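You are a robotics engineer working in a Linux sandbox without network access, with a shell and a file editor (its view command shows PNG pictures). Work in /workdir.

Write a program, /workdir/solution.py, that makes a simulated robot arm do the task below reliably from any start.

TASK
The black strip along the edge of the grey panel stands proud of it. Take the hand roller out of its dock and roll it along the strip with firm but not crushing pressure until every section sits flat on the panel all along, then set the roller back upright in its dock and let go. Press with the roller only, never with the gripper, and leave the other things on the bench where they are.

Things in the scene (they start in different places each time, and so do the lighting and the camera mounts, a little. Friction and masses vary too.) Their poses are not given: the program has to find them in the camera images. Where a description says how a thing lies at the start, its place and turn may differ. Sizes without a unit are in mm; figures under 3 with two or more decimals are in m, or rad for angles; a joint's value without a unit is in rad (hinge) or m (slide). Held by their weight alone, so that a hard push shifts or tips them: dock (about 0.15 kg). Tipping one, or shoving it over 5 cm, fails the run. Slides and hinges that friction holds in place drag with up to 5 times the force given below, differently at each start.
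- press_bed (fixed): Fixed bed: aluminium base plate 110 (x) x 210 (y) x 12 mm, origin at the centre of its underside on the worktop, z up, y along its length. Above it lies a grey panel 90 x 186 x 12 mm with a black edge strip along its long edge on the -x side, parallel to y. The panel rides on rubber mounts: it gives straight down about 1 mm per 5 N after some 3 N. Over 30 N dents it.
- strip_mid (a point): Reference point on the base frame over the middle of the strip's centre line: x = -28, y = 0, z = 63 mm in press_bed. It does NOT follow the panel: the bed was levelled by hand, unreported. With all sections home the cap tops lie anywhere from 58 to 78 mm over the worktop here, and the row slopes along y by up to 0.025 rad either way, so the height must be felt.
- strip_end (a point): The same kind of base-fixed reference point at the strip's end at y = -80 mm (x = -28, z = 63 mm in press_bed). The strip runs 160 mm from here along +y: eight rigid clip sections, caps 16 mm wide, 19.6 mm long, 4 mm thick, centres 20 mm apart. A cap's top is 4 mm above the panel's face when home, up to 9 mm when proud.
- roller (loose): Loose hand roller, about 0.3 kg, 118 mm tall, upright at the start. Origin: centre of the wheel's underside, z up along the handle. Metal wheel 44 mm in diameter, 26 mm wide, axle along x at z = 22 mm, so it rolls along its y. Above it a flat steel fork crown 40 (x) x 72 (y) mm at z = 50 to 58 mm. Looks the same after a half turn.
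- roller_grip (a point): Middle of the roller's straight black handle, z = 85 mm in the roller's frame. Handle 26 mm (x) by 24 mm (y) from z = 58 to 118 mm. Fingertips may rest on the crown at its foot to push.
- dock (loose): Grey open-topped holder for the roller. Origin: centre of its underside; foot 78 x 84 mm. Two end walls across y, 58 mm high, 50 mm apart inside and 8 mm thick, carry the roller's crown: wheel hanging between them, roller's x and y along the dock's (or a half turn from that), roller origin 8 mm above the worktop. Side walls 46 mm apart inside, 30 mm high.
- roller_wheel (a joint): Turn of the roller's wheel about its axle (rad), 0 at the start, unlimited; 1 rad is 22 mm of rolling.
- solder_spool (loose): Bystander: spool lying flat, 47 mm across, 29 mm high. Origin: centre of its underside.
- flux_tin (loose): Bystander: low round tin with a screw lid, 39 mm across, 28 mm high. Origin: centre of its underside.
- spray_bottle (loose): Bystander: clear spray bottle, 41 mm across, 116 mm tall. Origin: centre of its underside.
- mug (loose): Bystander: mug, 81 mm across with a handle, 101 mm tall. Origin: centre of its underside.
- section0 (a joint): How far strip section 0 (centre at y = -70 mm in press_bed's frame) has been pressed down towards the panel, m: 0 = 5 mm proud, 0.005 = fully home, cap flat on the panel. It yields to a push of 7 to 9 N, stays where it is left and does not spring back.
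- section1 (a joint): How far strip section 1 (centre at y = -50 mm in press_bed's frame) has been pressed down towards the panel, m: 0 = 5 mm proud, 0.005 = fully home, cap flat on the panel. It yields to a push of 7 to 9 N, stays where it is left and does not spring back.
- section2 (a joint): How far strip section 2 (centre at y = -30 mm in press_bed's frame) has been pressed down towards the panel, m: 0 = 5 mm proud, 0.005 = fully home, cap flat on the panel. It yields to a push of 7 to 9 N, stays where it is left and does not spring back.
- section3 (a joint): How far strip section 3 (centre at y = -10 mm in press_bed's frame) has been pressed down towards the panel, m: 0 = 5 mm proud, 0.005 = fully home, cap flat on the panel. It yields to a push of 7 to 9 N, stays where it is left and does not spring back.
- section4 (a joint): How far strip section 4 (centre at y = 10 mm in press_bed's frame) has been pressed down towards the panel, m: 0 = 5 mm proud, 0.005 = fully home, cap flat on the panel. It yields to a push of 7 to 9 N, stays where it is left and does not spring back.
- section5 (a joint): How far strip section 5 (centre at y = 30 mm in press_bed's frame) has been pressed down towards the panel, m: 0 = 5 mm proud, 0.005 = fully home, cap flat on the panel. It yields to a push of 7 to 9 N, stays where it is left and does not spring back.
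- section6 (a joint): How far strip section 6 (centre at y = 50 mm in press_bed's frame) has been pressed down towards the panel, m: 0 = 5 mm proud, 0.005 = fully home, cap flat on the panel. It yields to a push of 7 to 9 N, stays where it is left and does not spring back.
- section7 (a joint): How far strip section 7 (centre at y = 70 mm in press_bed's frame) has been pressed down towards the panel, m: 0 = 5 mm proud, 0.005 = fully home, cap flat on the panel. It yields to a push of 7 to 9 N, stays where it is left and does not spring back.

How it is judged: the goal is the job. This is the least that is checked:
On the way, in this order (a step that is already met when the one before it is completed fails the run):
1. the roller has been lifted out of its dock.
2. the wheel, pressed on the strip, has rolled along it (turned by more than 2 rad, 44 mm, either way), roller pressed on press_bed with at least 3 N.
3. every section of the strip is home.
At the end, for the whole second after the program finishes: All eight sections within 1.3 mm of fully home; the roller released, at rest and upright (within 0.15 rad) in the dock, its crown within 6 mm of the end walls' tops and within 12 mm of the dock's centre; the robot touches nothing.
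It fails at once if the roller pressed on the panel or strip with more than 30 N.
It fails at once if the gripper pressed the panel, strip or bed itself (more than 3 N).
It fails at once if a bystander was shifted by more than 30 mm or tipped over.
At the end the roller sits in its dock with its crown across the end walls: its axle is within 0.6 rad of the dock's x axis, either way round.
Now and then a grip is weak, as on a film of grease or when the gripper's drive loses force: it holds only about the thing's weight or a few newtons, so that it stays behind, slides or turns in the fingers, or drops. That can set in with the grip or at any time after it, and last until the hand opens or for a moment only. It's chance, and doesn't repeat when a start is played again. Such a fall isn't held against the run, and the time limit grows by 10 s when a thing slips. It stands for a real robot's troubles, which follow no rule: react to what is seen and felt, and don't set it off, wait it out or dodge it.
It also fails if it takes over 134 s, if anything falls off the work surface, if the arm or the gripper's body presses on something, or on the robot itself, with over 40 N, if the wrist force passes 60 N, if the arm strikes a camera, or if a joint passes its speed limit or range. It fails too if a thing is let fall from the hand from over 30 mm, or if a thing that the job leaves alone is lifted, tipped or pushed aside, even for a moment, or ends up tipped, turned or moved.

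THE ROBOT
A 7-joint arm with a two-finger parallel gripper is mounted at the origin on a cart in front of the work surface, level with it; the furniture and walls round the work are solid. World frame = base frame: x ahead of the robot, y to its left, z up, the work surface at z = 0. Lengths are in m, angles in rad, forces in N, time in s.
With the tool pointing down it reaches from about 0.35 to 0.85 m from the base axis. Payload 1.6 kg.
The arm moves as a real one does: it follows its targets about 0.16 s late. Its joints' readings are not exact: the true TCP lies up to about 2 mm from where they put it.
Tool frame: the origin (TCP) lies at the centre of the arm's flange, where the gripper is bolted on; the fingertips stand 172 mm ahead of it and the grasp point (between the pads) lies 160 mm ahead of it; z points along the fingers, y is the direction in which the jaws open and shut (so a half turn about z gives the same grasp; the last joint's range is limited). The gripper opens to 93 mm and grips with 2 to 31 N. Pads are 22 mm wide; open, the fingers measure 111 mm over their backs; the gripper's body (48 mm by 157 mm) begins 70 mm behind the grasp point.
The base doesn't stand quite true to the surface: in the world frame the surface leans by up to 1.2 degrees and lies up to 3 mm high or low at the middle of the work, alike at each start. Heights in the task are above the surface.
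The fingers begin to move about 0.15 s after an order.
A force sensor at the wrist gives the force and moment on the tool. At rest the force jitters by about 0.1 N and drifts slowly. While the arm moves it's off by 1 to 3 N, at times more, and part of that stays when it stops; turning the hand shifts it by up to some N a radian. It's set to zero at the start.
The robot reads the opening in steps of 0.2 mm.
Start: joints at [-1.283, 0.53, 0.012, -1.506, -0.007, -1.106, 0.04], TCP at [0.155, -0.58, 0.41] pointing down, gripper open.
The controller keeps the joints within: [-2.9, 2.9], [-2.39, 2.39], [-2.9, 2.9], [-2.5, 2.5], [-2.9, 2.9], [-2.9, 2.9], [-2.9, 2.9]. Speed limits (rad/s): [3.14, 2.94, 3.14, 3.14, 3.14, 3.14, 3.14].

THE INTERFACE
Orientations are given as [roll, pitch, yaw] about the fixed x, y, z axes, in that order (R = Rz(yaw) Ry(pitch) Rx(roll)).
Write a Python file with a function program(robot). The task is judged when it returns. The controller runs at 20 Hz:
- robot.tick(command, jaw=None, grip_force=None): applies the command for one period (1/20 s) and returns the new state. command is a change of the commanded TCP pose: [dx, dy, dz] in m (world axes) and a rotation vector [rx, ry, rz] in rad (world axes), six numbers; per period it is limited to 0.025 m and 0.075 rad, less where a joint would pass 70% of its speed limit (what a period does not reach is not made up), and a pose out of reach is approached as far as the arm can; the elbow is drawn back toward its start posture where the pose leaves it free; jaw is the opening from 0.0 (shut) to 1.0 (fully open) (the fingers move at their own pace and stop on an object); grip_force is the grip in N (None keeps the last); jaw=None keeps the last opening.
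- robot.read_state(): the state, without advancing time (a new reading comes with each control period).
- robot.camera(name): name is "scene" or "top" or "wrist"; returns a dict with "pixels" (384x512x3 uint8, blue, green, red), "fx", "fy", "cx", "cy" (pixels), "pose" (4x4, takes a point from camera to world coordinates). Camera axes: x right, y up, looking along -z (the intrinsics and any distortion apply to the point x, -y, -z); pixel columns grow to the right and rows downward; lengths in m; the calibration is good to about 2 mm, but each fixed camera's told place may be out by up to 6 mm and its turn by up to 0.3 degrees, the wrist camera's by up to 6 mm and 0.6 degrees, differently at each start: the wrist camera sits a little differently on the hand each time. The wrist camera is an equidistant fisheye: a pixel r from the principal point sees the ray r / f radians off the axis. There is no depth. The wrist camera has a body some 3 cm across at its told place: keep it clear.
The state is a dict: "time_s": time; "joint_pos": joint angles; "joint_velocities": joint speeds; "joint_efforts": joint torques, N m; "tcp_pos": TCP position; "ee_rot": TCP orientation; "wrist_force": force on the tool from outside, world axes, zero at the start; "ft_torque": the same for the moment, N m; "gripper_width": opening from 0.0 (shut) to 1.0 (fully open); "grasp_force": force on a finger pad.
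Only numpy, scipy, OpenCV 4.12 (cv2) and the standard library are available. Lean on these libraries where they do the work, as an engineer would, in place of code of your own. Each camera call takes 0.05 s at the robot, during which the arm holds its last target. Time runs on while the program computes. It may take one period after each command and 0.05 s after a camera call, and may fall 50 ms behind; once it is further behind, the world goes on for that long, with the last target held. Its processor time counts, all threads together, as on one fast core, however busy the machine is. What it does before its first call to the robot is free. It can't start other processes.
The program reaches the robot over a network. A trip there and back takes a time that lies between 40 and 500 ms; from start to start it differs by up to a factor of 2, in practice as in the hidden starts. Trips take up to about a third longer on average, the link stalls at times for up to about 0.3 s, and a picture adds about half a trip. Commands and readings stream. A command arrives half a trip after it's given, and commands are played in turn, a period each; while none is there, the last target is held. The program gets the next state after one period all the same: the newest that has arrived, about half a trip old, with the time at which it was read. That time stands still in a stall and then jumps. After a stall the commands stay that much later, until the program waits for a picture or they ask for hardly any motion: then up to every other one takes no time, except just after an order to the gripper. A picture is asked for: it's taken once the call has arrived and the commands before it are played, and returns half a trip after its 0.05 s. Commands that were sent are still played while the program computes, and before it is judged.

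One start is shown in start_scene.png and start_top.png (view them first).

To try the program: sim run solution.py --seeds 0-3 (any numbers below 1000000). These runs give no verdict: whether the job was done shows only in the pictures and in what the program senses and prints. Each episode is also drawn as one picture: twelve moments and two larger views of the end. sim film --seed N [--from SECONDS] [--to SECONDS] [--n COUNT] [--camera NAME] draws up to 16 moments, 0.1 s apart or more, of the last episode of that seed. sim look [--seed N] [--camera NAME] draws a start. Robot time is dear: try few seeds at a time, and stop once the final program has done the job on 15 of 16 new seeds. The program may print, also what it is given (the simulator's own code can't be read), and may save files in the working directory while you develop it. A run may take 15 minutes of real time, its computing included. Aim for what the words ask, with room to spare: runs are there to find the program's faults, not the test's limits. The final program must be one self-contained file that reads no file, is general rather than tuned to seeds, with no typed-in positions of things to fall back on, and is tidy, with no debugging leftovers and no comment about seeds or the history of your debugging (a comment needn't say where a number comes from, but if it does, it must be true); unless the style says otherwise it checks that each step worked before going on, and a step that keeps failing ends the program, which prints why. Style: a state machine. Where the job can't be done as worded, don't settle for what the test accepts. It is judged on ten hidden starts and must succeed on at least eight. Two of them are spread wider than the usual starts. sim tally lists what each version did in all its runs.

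View /workdir/start_scene.png

View /workdir/start_top.png

```bash
cd /workdir; ls -la; sim --help; sim run --help; sim look --help; sim film --help; nproc; python3 -V
```

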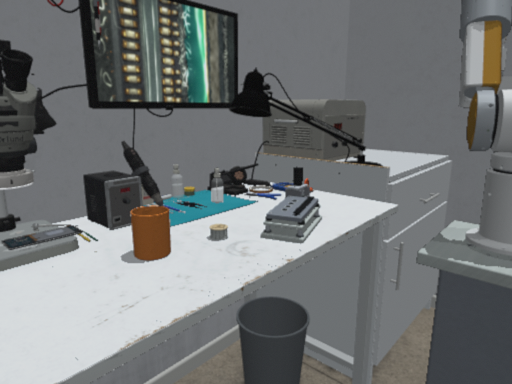

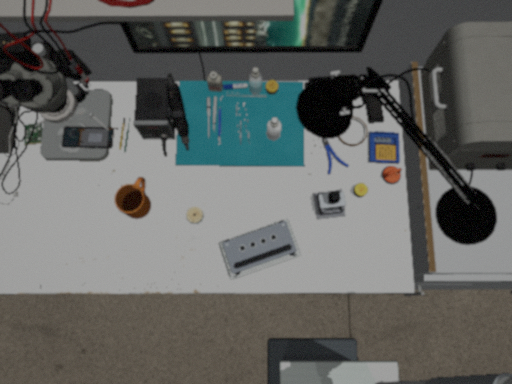

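```text
total 552
drwxr-xr-x  3 agent agent   4096 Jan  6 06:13 .
drwxr-xr-x 23 root  root    4096 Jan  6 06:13 ..
drwxr-xr-x  2 agent agent   4096 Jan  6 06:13 pics
-rw-r--r--  1 agent agent 242940 Jan  1  1970 start_scene.png
-rw-r--r--  1 agent agent 304791 Jan  1  1970 start_top.png
usage: sim [-h] {run,look,film,tally} ...

positional arguments:
  {run,look,film,tally}

options:
  -h, --help            show this help message and exit
usage: sim run [-h] [--seeds SEEDS] [--film] program

positional arguments:
  program

options:
  -h, --help     show this help message and exit
  --seeds SEEDS
  --film
usage: sim look [-h] [--seed SEED] [--camera CAMERA]

options:
  -h, --help       show this help message and exit
  --seed SEED
  --camera CAMERA
usage: sim film [-h] [--seed SEED] [--from START] [--to STOP] [--n N]
                [--camera CAMERA]

options:
  -h, --help       show this help message and exit
  --seed SEED
  --from START
  --to STOP
  --n N
  --camera CAMERA
4
Python 3.13.15
```

```bash
cd /workdir; for s in 0 1 2 3 4 5 6 7; do sim look --seed $s --camera top; done; sim look --seed 0 --camera wrist; sim look --seed 0; ls pics; sim tally
```

```text
picture: /workdir/pics/look_1.png
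picture: /workdir/pics/look_2.png
picture: /workdir/pics/look_3.png
picture: /workdir/pics/look_4.png
picture: /workdir/pics/look_5.png
picture: /workdir/pics/look_6.png
picture: /workdir/pics/look_7.png
picture: /workdir/pics/look_8.png
picture: /workdir/pics/look_9.png
picture: /workdir/pics/look_10.png
look_1.png
look_10.png
look_2.png
look_3.png
look_4.png
look_5.png
look_6.png
look_7.png
look_8.png
look_9.png
no runs yet
```

```bash
cd /workdir; python3 -c "
import cv2,numpy as np
ims=[cv2.imread(f'pics/look_{i}.png') for i in range(1,11)]
print([i.shape for i in ims])
c=[cv2.resize(i[60:310,80:440],None,fx=2,fy=2,interpolation=cv2.INTER_CUBIC) for i in ims[:8]]
cv2.imwrite('m.png',np.vstack([np.hstack(c[i:i+2]) for i in range(0,8,2)]))
"
```

View /workdir/m.png

View /workdir/pics/look_9.png

```text
[(384, 512, 3), (384, 512, 3), (384, 512, 3), (384, 512, 3), (384, 512, 3), (384, 512, 3), (384, 512, 3), (384, 512, 3), (384, 512, 3), (384, 512, 3)]
```

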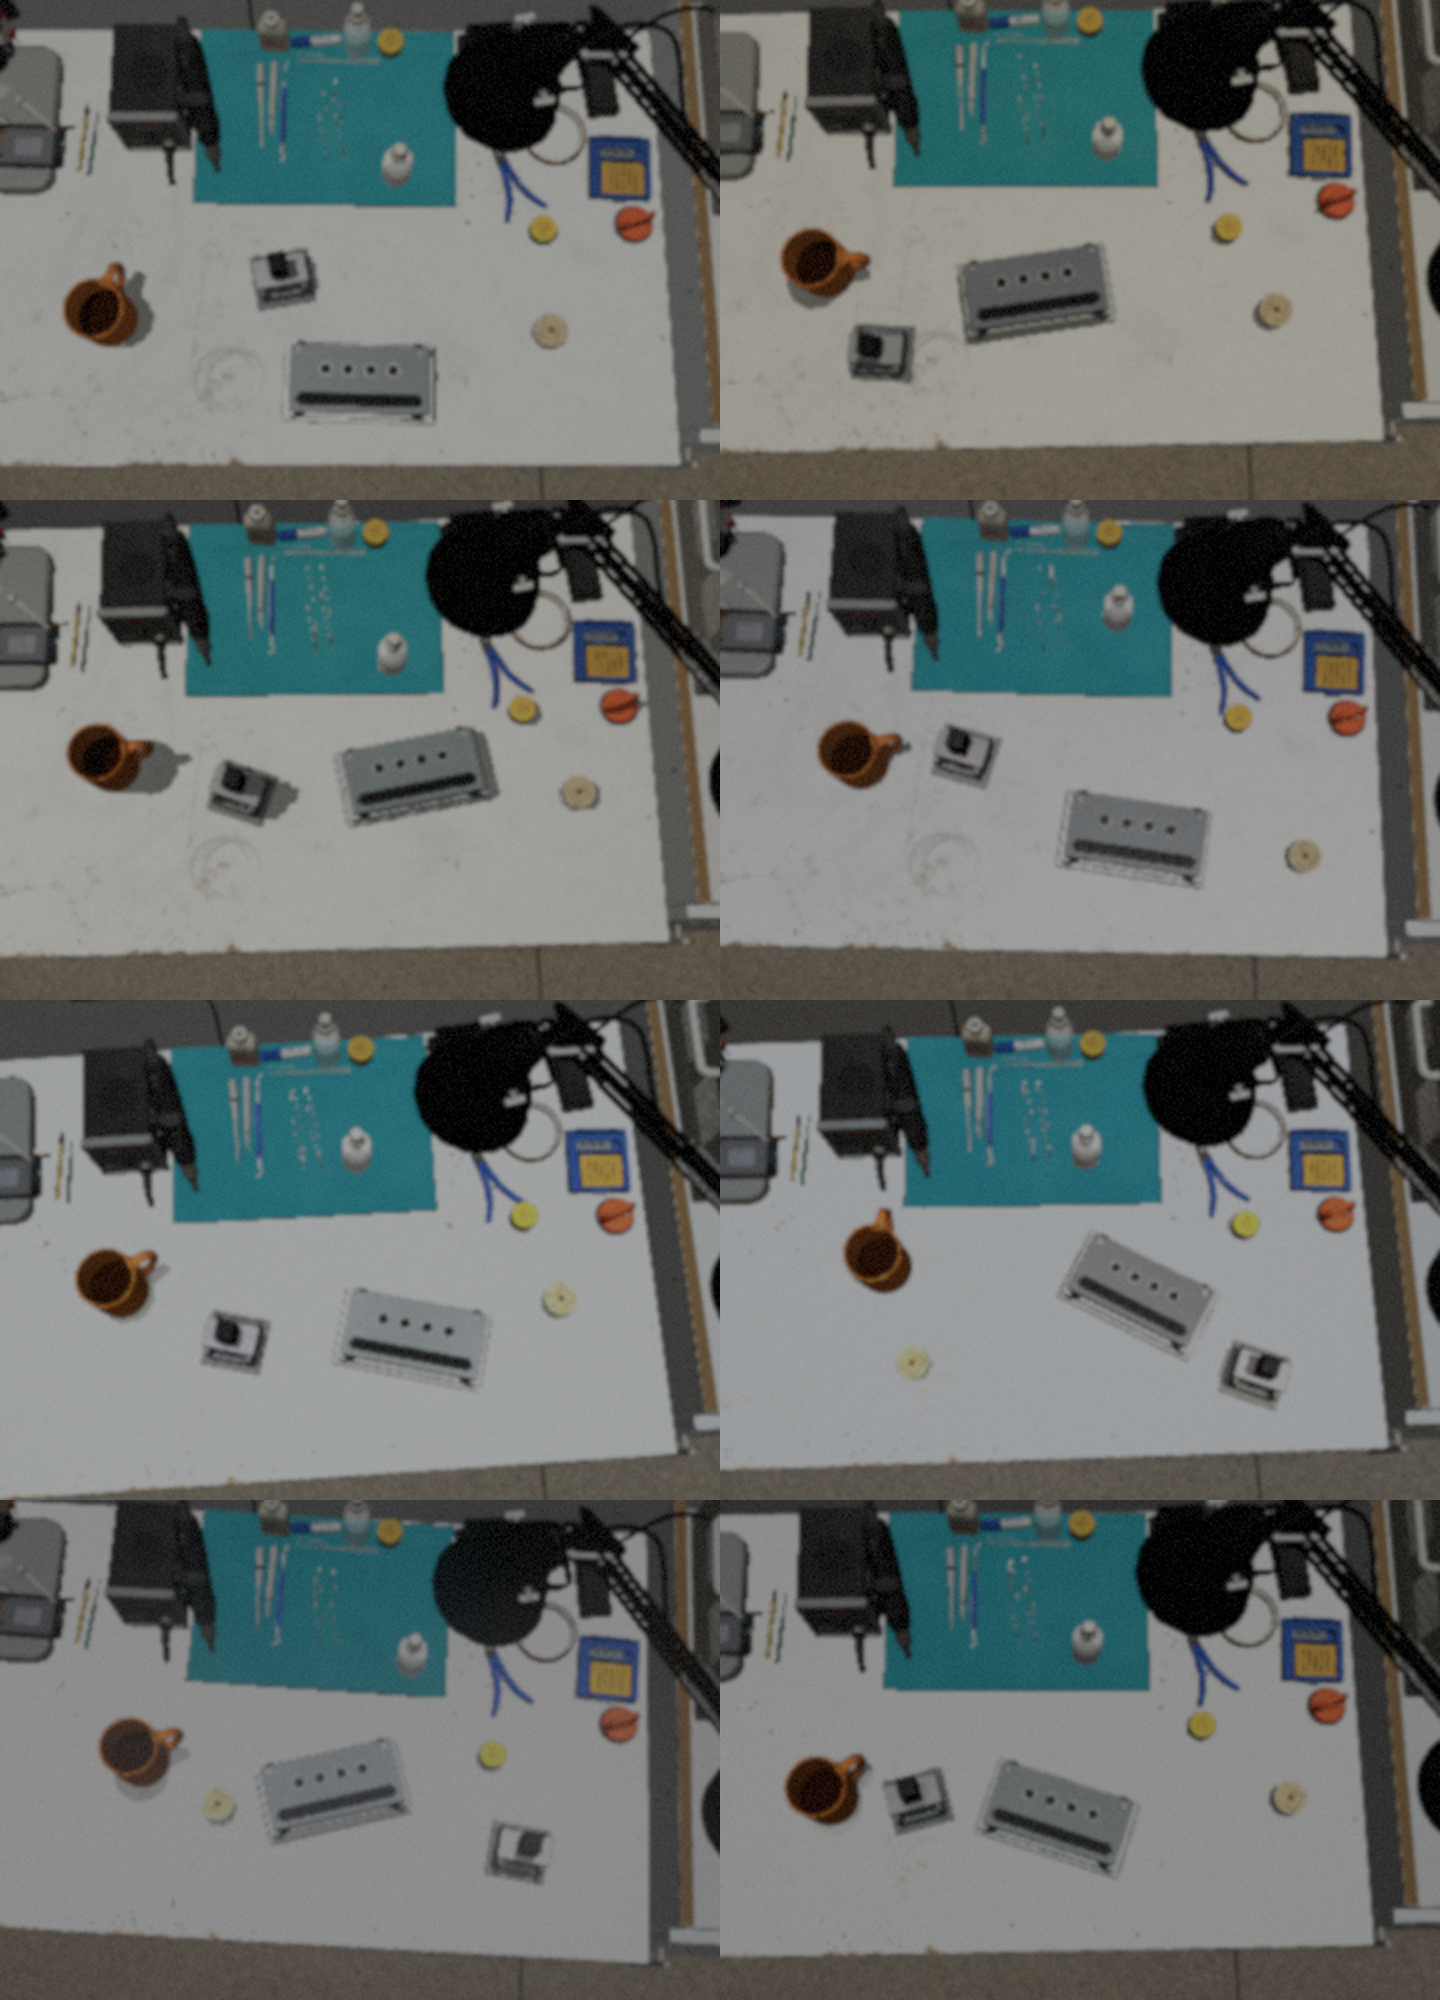

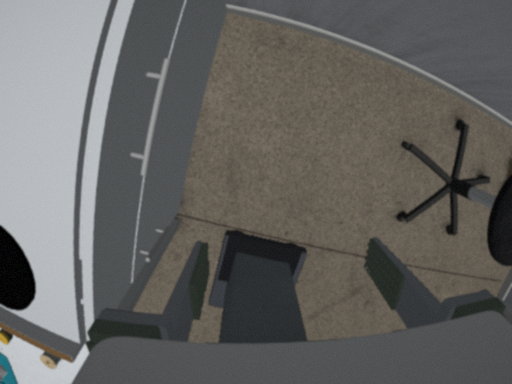

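```bash
cd /workdir; mkdir -p data; cat > probe0.py <<'E'
import numpy as np, pickle, time, os
def program(robot):
    np.set_printoptions(precision=4,suppress=True)
    s=robot.read_state(); print(s)
    d={'state':s}
    for n in ('top','scene','wrist'):
        c=robot.camera(n); d[n]=c
        print(n,{k:v for k,v in c.items() if k!='pixels'}, robot.read_state()['time_s'])
    k=len(os.listdir('/workdir/data'))
    pickle.dump(d,open(f'/workdir/data/p0_{time.time_ns()}.pkl','wb'))
E
sim run probe0.py --seeds 0-1; ls data pics
```

```text
seed 0: ran (2.96 s)
  peaks (forces smoothed over 0.04 s; joint_speed as a share of its limit): {'wrist_N': 0.03, 'joint_speed': 0.0}
  printed:
    {'time_s': 0.0, 'joint_pos': array([-1.2828,  0.5299,  0.0119, -1.5057, -0.0066, -1.1061,  0.0404]), 'joint_velocities': array([-0.0026, -0.0015, -0.0026,  0.0003,  0.0016,  0.0046,  0.0002]), 'joint_efforts': array([  0.0853, -30.9985,  -1.1644,   9.6409,  -0.4176,   0.037 ,
             0.0289]), 'tcp_pos': array([ 0.1547, -0.5797,  0.41  ]), 'ee_rot': array([-3.1415,  0.0001, -1.31  ]), 'wrist_force': array([0., 0., 0.]), 'ft_torque': array([-0.0015, -0.001 , -0.0023]), 'grasp_force': 0.0, 'gripper_width': 1.000729457198026}
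    top {'fx': 486.15538303530616, 'fy': 486.15538303530616, 'cx': 255.75833329041222, 'cy': 187.23234155765624, 'pose': array([[-0.0042,  0.9787, -0.2054,  0.3432],
           [-0.9999, -0.0063, -0.0095,  0.2171],
           [-0.0106,  0.2053,  0.9786,  1.3672],
           [ 0.    ,  0.    ,  0.    ,  1.    ]])} 0.375
    scene {'fx': 363.76629930739097, 'fy': 363.76629930739097, 'cx': 253.79966260782595, 'cy': 188.8439733260775, 'pose': array([[-0.7705,  0.1341, -0.6231, -0.062 ],
           [-0.6369, -0.2003,  0.7445,  0.9644],
           [-0.025 ,  0.9705,  0.2397,  0.3223],
           [ 0.    ,  0.    ,  0.    ,  1.    ]])} 0.9333
    wrist {'fx': 297.3186396354542, 'fy': 297.3186396354542, 'cx': 250.76370324014215, 'cy': 193.8834968304409, 'pose': array([[-0.9665,  0.2455,  0.075 ,  0.194 ],
           [-0.2567, -0.9238, -0.284 , -0.6516],
           [-0.0004, -0.2938,  0.9559,  0.3896],
           [ 0.    ,  0.    ,  0.    ,  1.    ]])} 1.4417
seed 1: ran (3.02 s)
  peaks (forces smoothed over 0.04 s; joint_speed as a share of its limit): {'wrist_N': 0.03, 'joint_speed': 0.0}
  printed:
    {'time_s': 0.0, 'joint_pos': array([-1.2828,  0.5299,  0.0119, -1.5057, -0.0066, -1.1061,  0.0404]), 'joint_velocities': array([-0.0022, -0.0004,  0.0029,  0.0027,  0.002 ,  0.0025,  0.0011]), 'joint_efforts': array([  0.0895, -30.9671,  -1.1493,   9.6783,  -0.3896,   0.049 ,
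             0.0284]), 'tcp_pos': array([ 0.1547, -0.5797,  0.41  ]), 'ee_rot': array([-3.1415,  0.0001, -1.31  ]), 'wrist_force': array([0., 0., 0.]), 'ft_torque': array([ 0.0023, -0.0052,  0.0015]), 'grasp_force': 0.0, 'gripper_width': 1.000729457198026}
    top {'fx': 486.15538303530616, 'fy': 486.15538303530616, 'cx': 255.75833329041222, 'cy': 187.23234155765624, 'pose': array([[-0.019 ,  0.9832, -0.1814,  0.3429],
           [-0.9998, -0.0202, -0.0048,  0.2065],
           [-0.0084,  0.1813,  0.9834,  1.3626],
           [ 0.    ,  0.    ,  0.    ,  1.    ]])} 0.4167
    scene {'fx': 363.76629930739097, 'fy': 363.76629930739097, 'cx': 253.79966260782595, 'cy': 188.8439733260775, 'pose': array([[-0.7485,  0.1597, -0.6436, -0.0458],
           [-0.6631, -0.1869,  0.7248,  0.9828],
           [-0.0045,  0.9693,  0.2458,  0.325 ],
           [ 0.    ,  0.    ,  0.    ,  1.    ]])} 0.9083
    wrist {'fx': 297.3186396354542, 'fy': 297.3186396354542, 'cx': 250.76370324014215, 'cy': 193.8834968304409, 'pose': array([[-0.9665,  0.2455,  0.075 ,  0.194 ],
           [-0.2567, -0.9238, -0.284 , -0.6516],
           [-0.0004, -0.2938,  0.9559,  0.3895],
           [ 0.    ,  0.    ,  0.    ,  1.    ]])} 1.45
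2 run
data:
p0_1799216127929997175.pkl
p0_1799216127940693644.pkl

pics:
look_1.png
look_10.png
look_2.png
look_3.png
look_4.png
look_5.png
look_6.png
look_7.png
look_8.png
look_9.png
```

```bash
cd /workdir; cat > v.py <<'E'
import pickle,glob,cv2,numpy as np
d=pickle.load(open(sorted(glob.glob('data/p0*'))[0],'rb'))
print(d['top']['pose'])
g=lambda i:(255*(i/255.)**0.6).astype(np.uint8)
cv2.imwrite('m.png',np.vstack([cv2.resize(g(d[n]['pixels']),None,fx=2.5,fy=2.5,interpolation=cv2.INTER_CUBIC) for n in('top','scene')]))
E
python3 v.py
```

View /workdir/m.png

```text
[[-0.0041952   0.97867091 -0.20539144  0.34320639]
 [-0.99993531 -0.00627698 -0.00948512  0.21714546]
 [-0.01057205  0.20533836  0.97863394  1.36716179]
 [ 0.          0.          0.          1.        ]]
```

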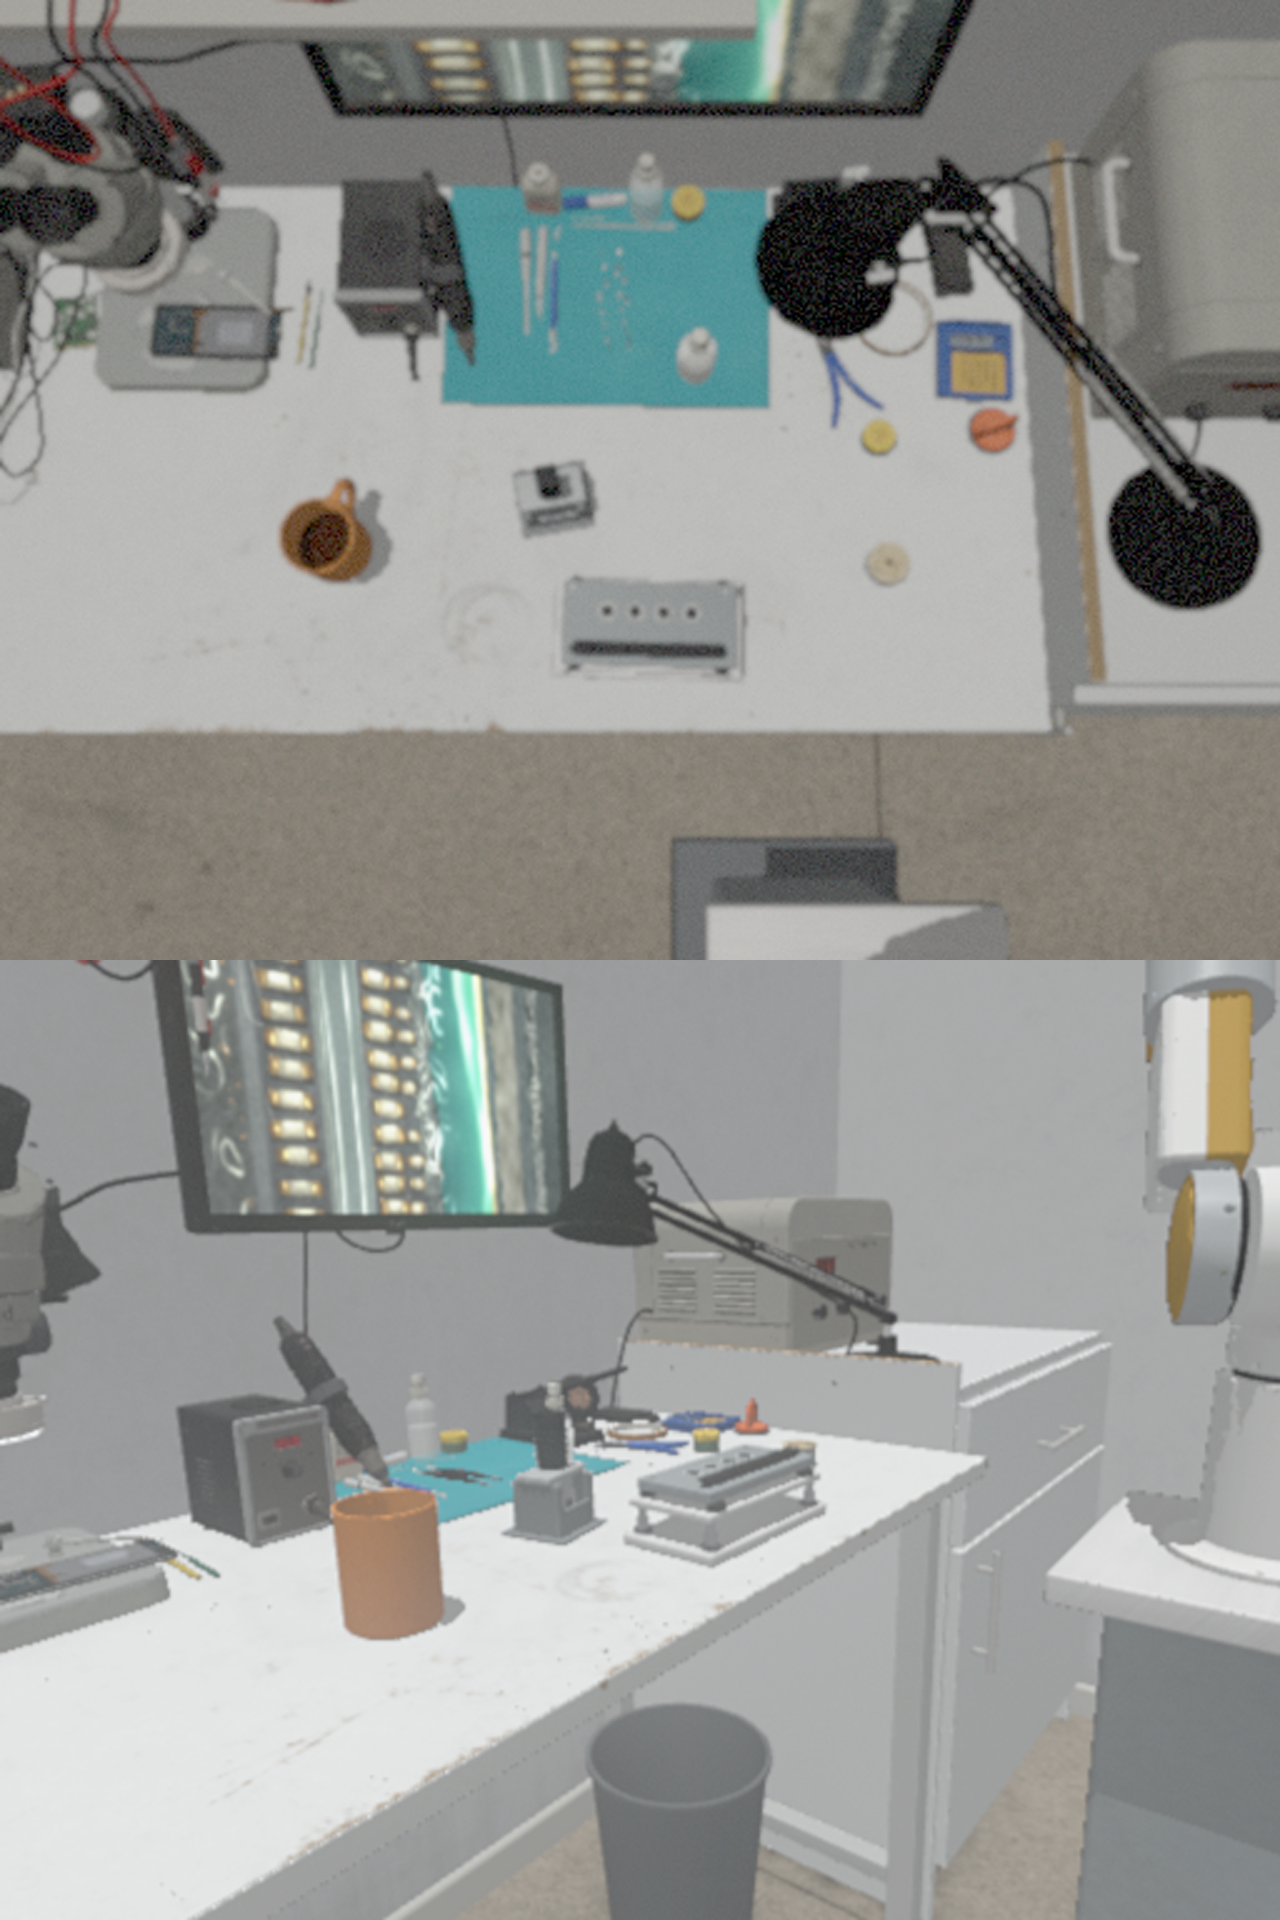

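```bash
cd /workdir; cat > v.py <<'E'
import pickle,glob,cv2,numpy as np
np.set_printoptions(precision=3,suppress=True)
d=pickle.load(open(sorted(glob.glob('data/p0*'))[0],'rb'))
def ray(c,u,v):
    r=c['pose'][:3,:3]@np.array([(u-c['cx'])/c['fx'],-(v-c['cy'])/c['fy'],-1]);return c['pose'][:3,3],r/np.linalg.norm(r)
def tri(a,b):
    rs=[ray(d['top'],a[0]/2.5,a[1]/2.5),ray(d['scene'],b[0]/2.5,(b[1]-960)/2.5)]
    A=sum(np.eye(3)-np.outer(r,r) for o,r in rs);B=sum((np.eye(3)-np.outer(r,r))@o for o,r in rs)
    p=np.linalg.solve(A,B);return p,np.linalg.norm(np.cross(p-rs[0][0],rs[0][1]))
print('lamp rim centre',tri((826,268),(603,1232)))
print('lamp base',tri((1185,535),(890,1357)))
print('lamp joint',tri((1200,490),(890,1315)))
print('lamp elbow',tri((960,205),(645,1195)))
print('handle',tri((547,478),(550,1412)))
print('strip end',tri((573,647),(705,1482)),tri((727,651),(812,1455)))
print('corner',tri((1052,733),(985,1460)))
print('iron',tri((430,175),(280,1320)))
print('spray',tri((700,335),(553,1385)))
print('mug',tri((318,535),(385,1503)))
E
python3 v.py
```

```text
lamp rim centre (array([0.755, 0.05 , 0.293]), np.float64(0.004568813591776476))
lamp base (array([ 0.53 , -0.35 ,  0.089]), np.float64(0.006669547371126787))
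lamp joint (array([ 0.55 , -0.348,  0.152]), np.float64(0.023688090469443035))
lamp elbow (array([ 0.789, -0.07 ,  0.341]), np.float64(0.012228546509276454))
handle (array([0.592, 0.323, 0.122]), np.float64(0.003779286877698216))
strip end (array([0.418, 0.298, 0.071]), np.float64(0.005280528351938952)) (array([0.406, 0.131, 0.061]), np.float64(0.013402500927514324))
corner (array([ 0.329, -0.226, -0.016]), np.float64(0.001478539240186873))
iron (array([0.892, 0.439, 0.212]), np.float64(0.003107560333870871))
spray (array([0.751, 0.16 , 0.107]), np.float64(0.004877903551106937))
mug (array([0.537, 0.566, 0.1  ]), np.float64(0.0036991959131954908))
```

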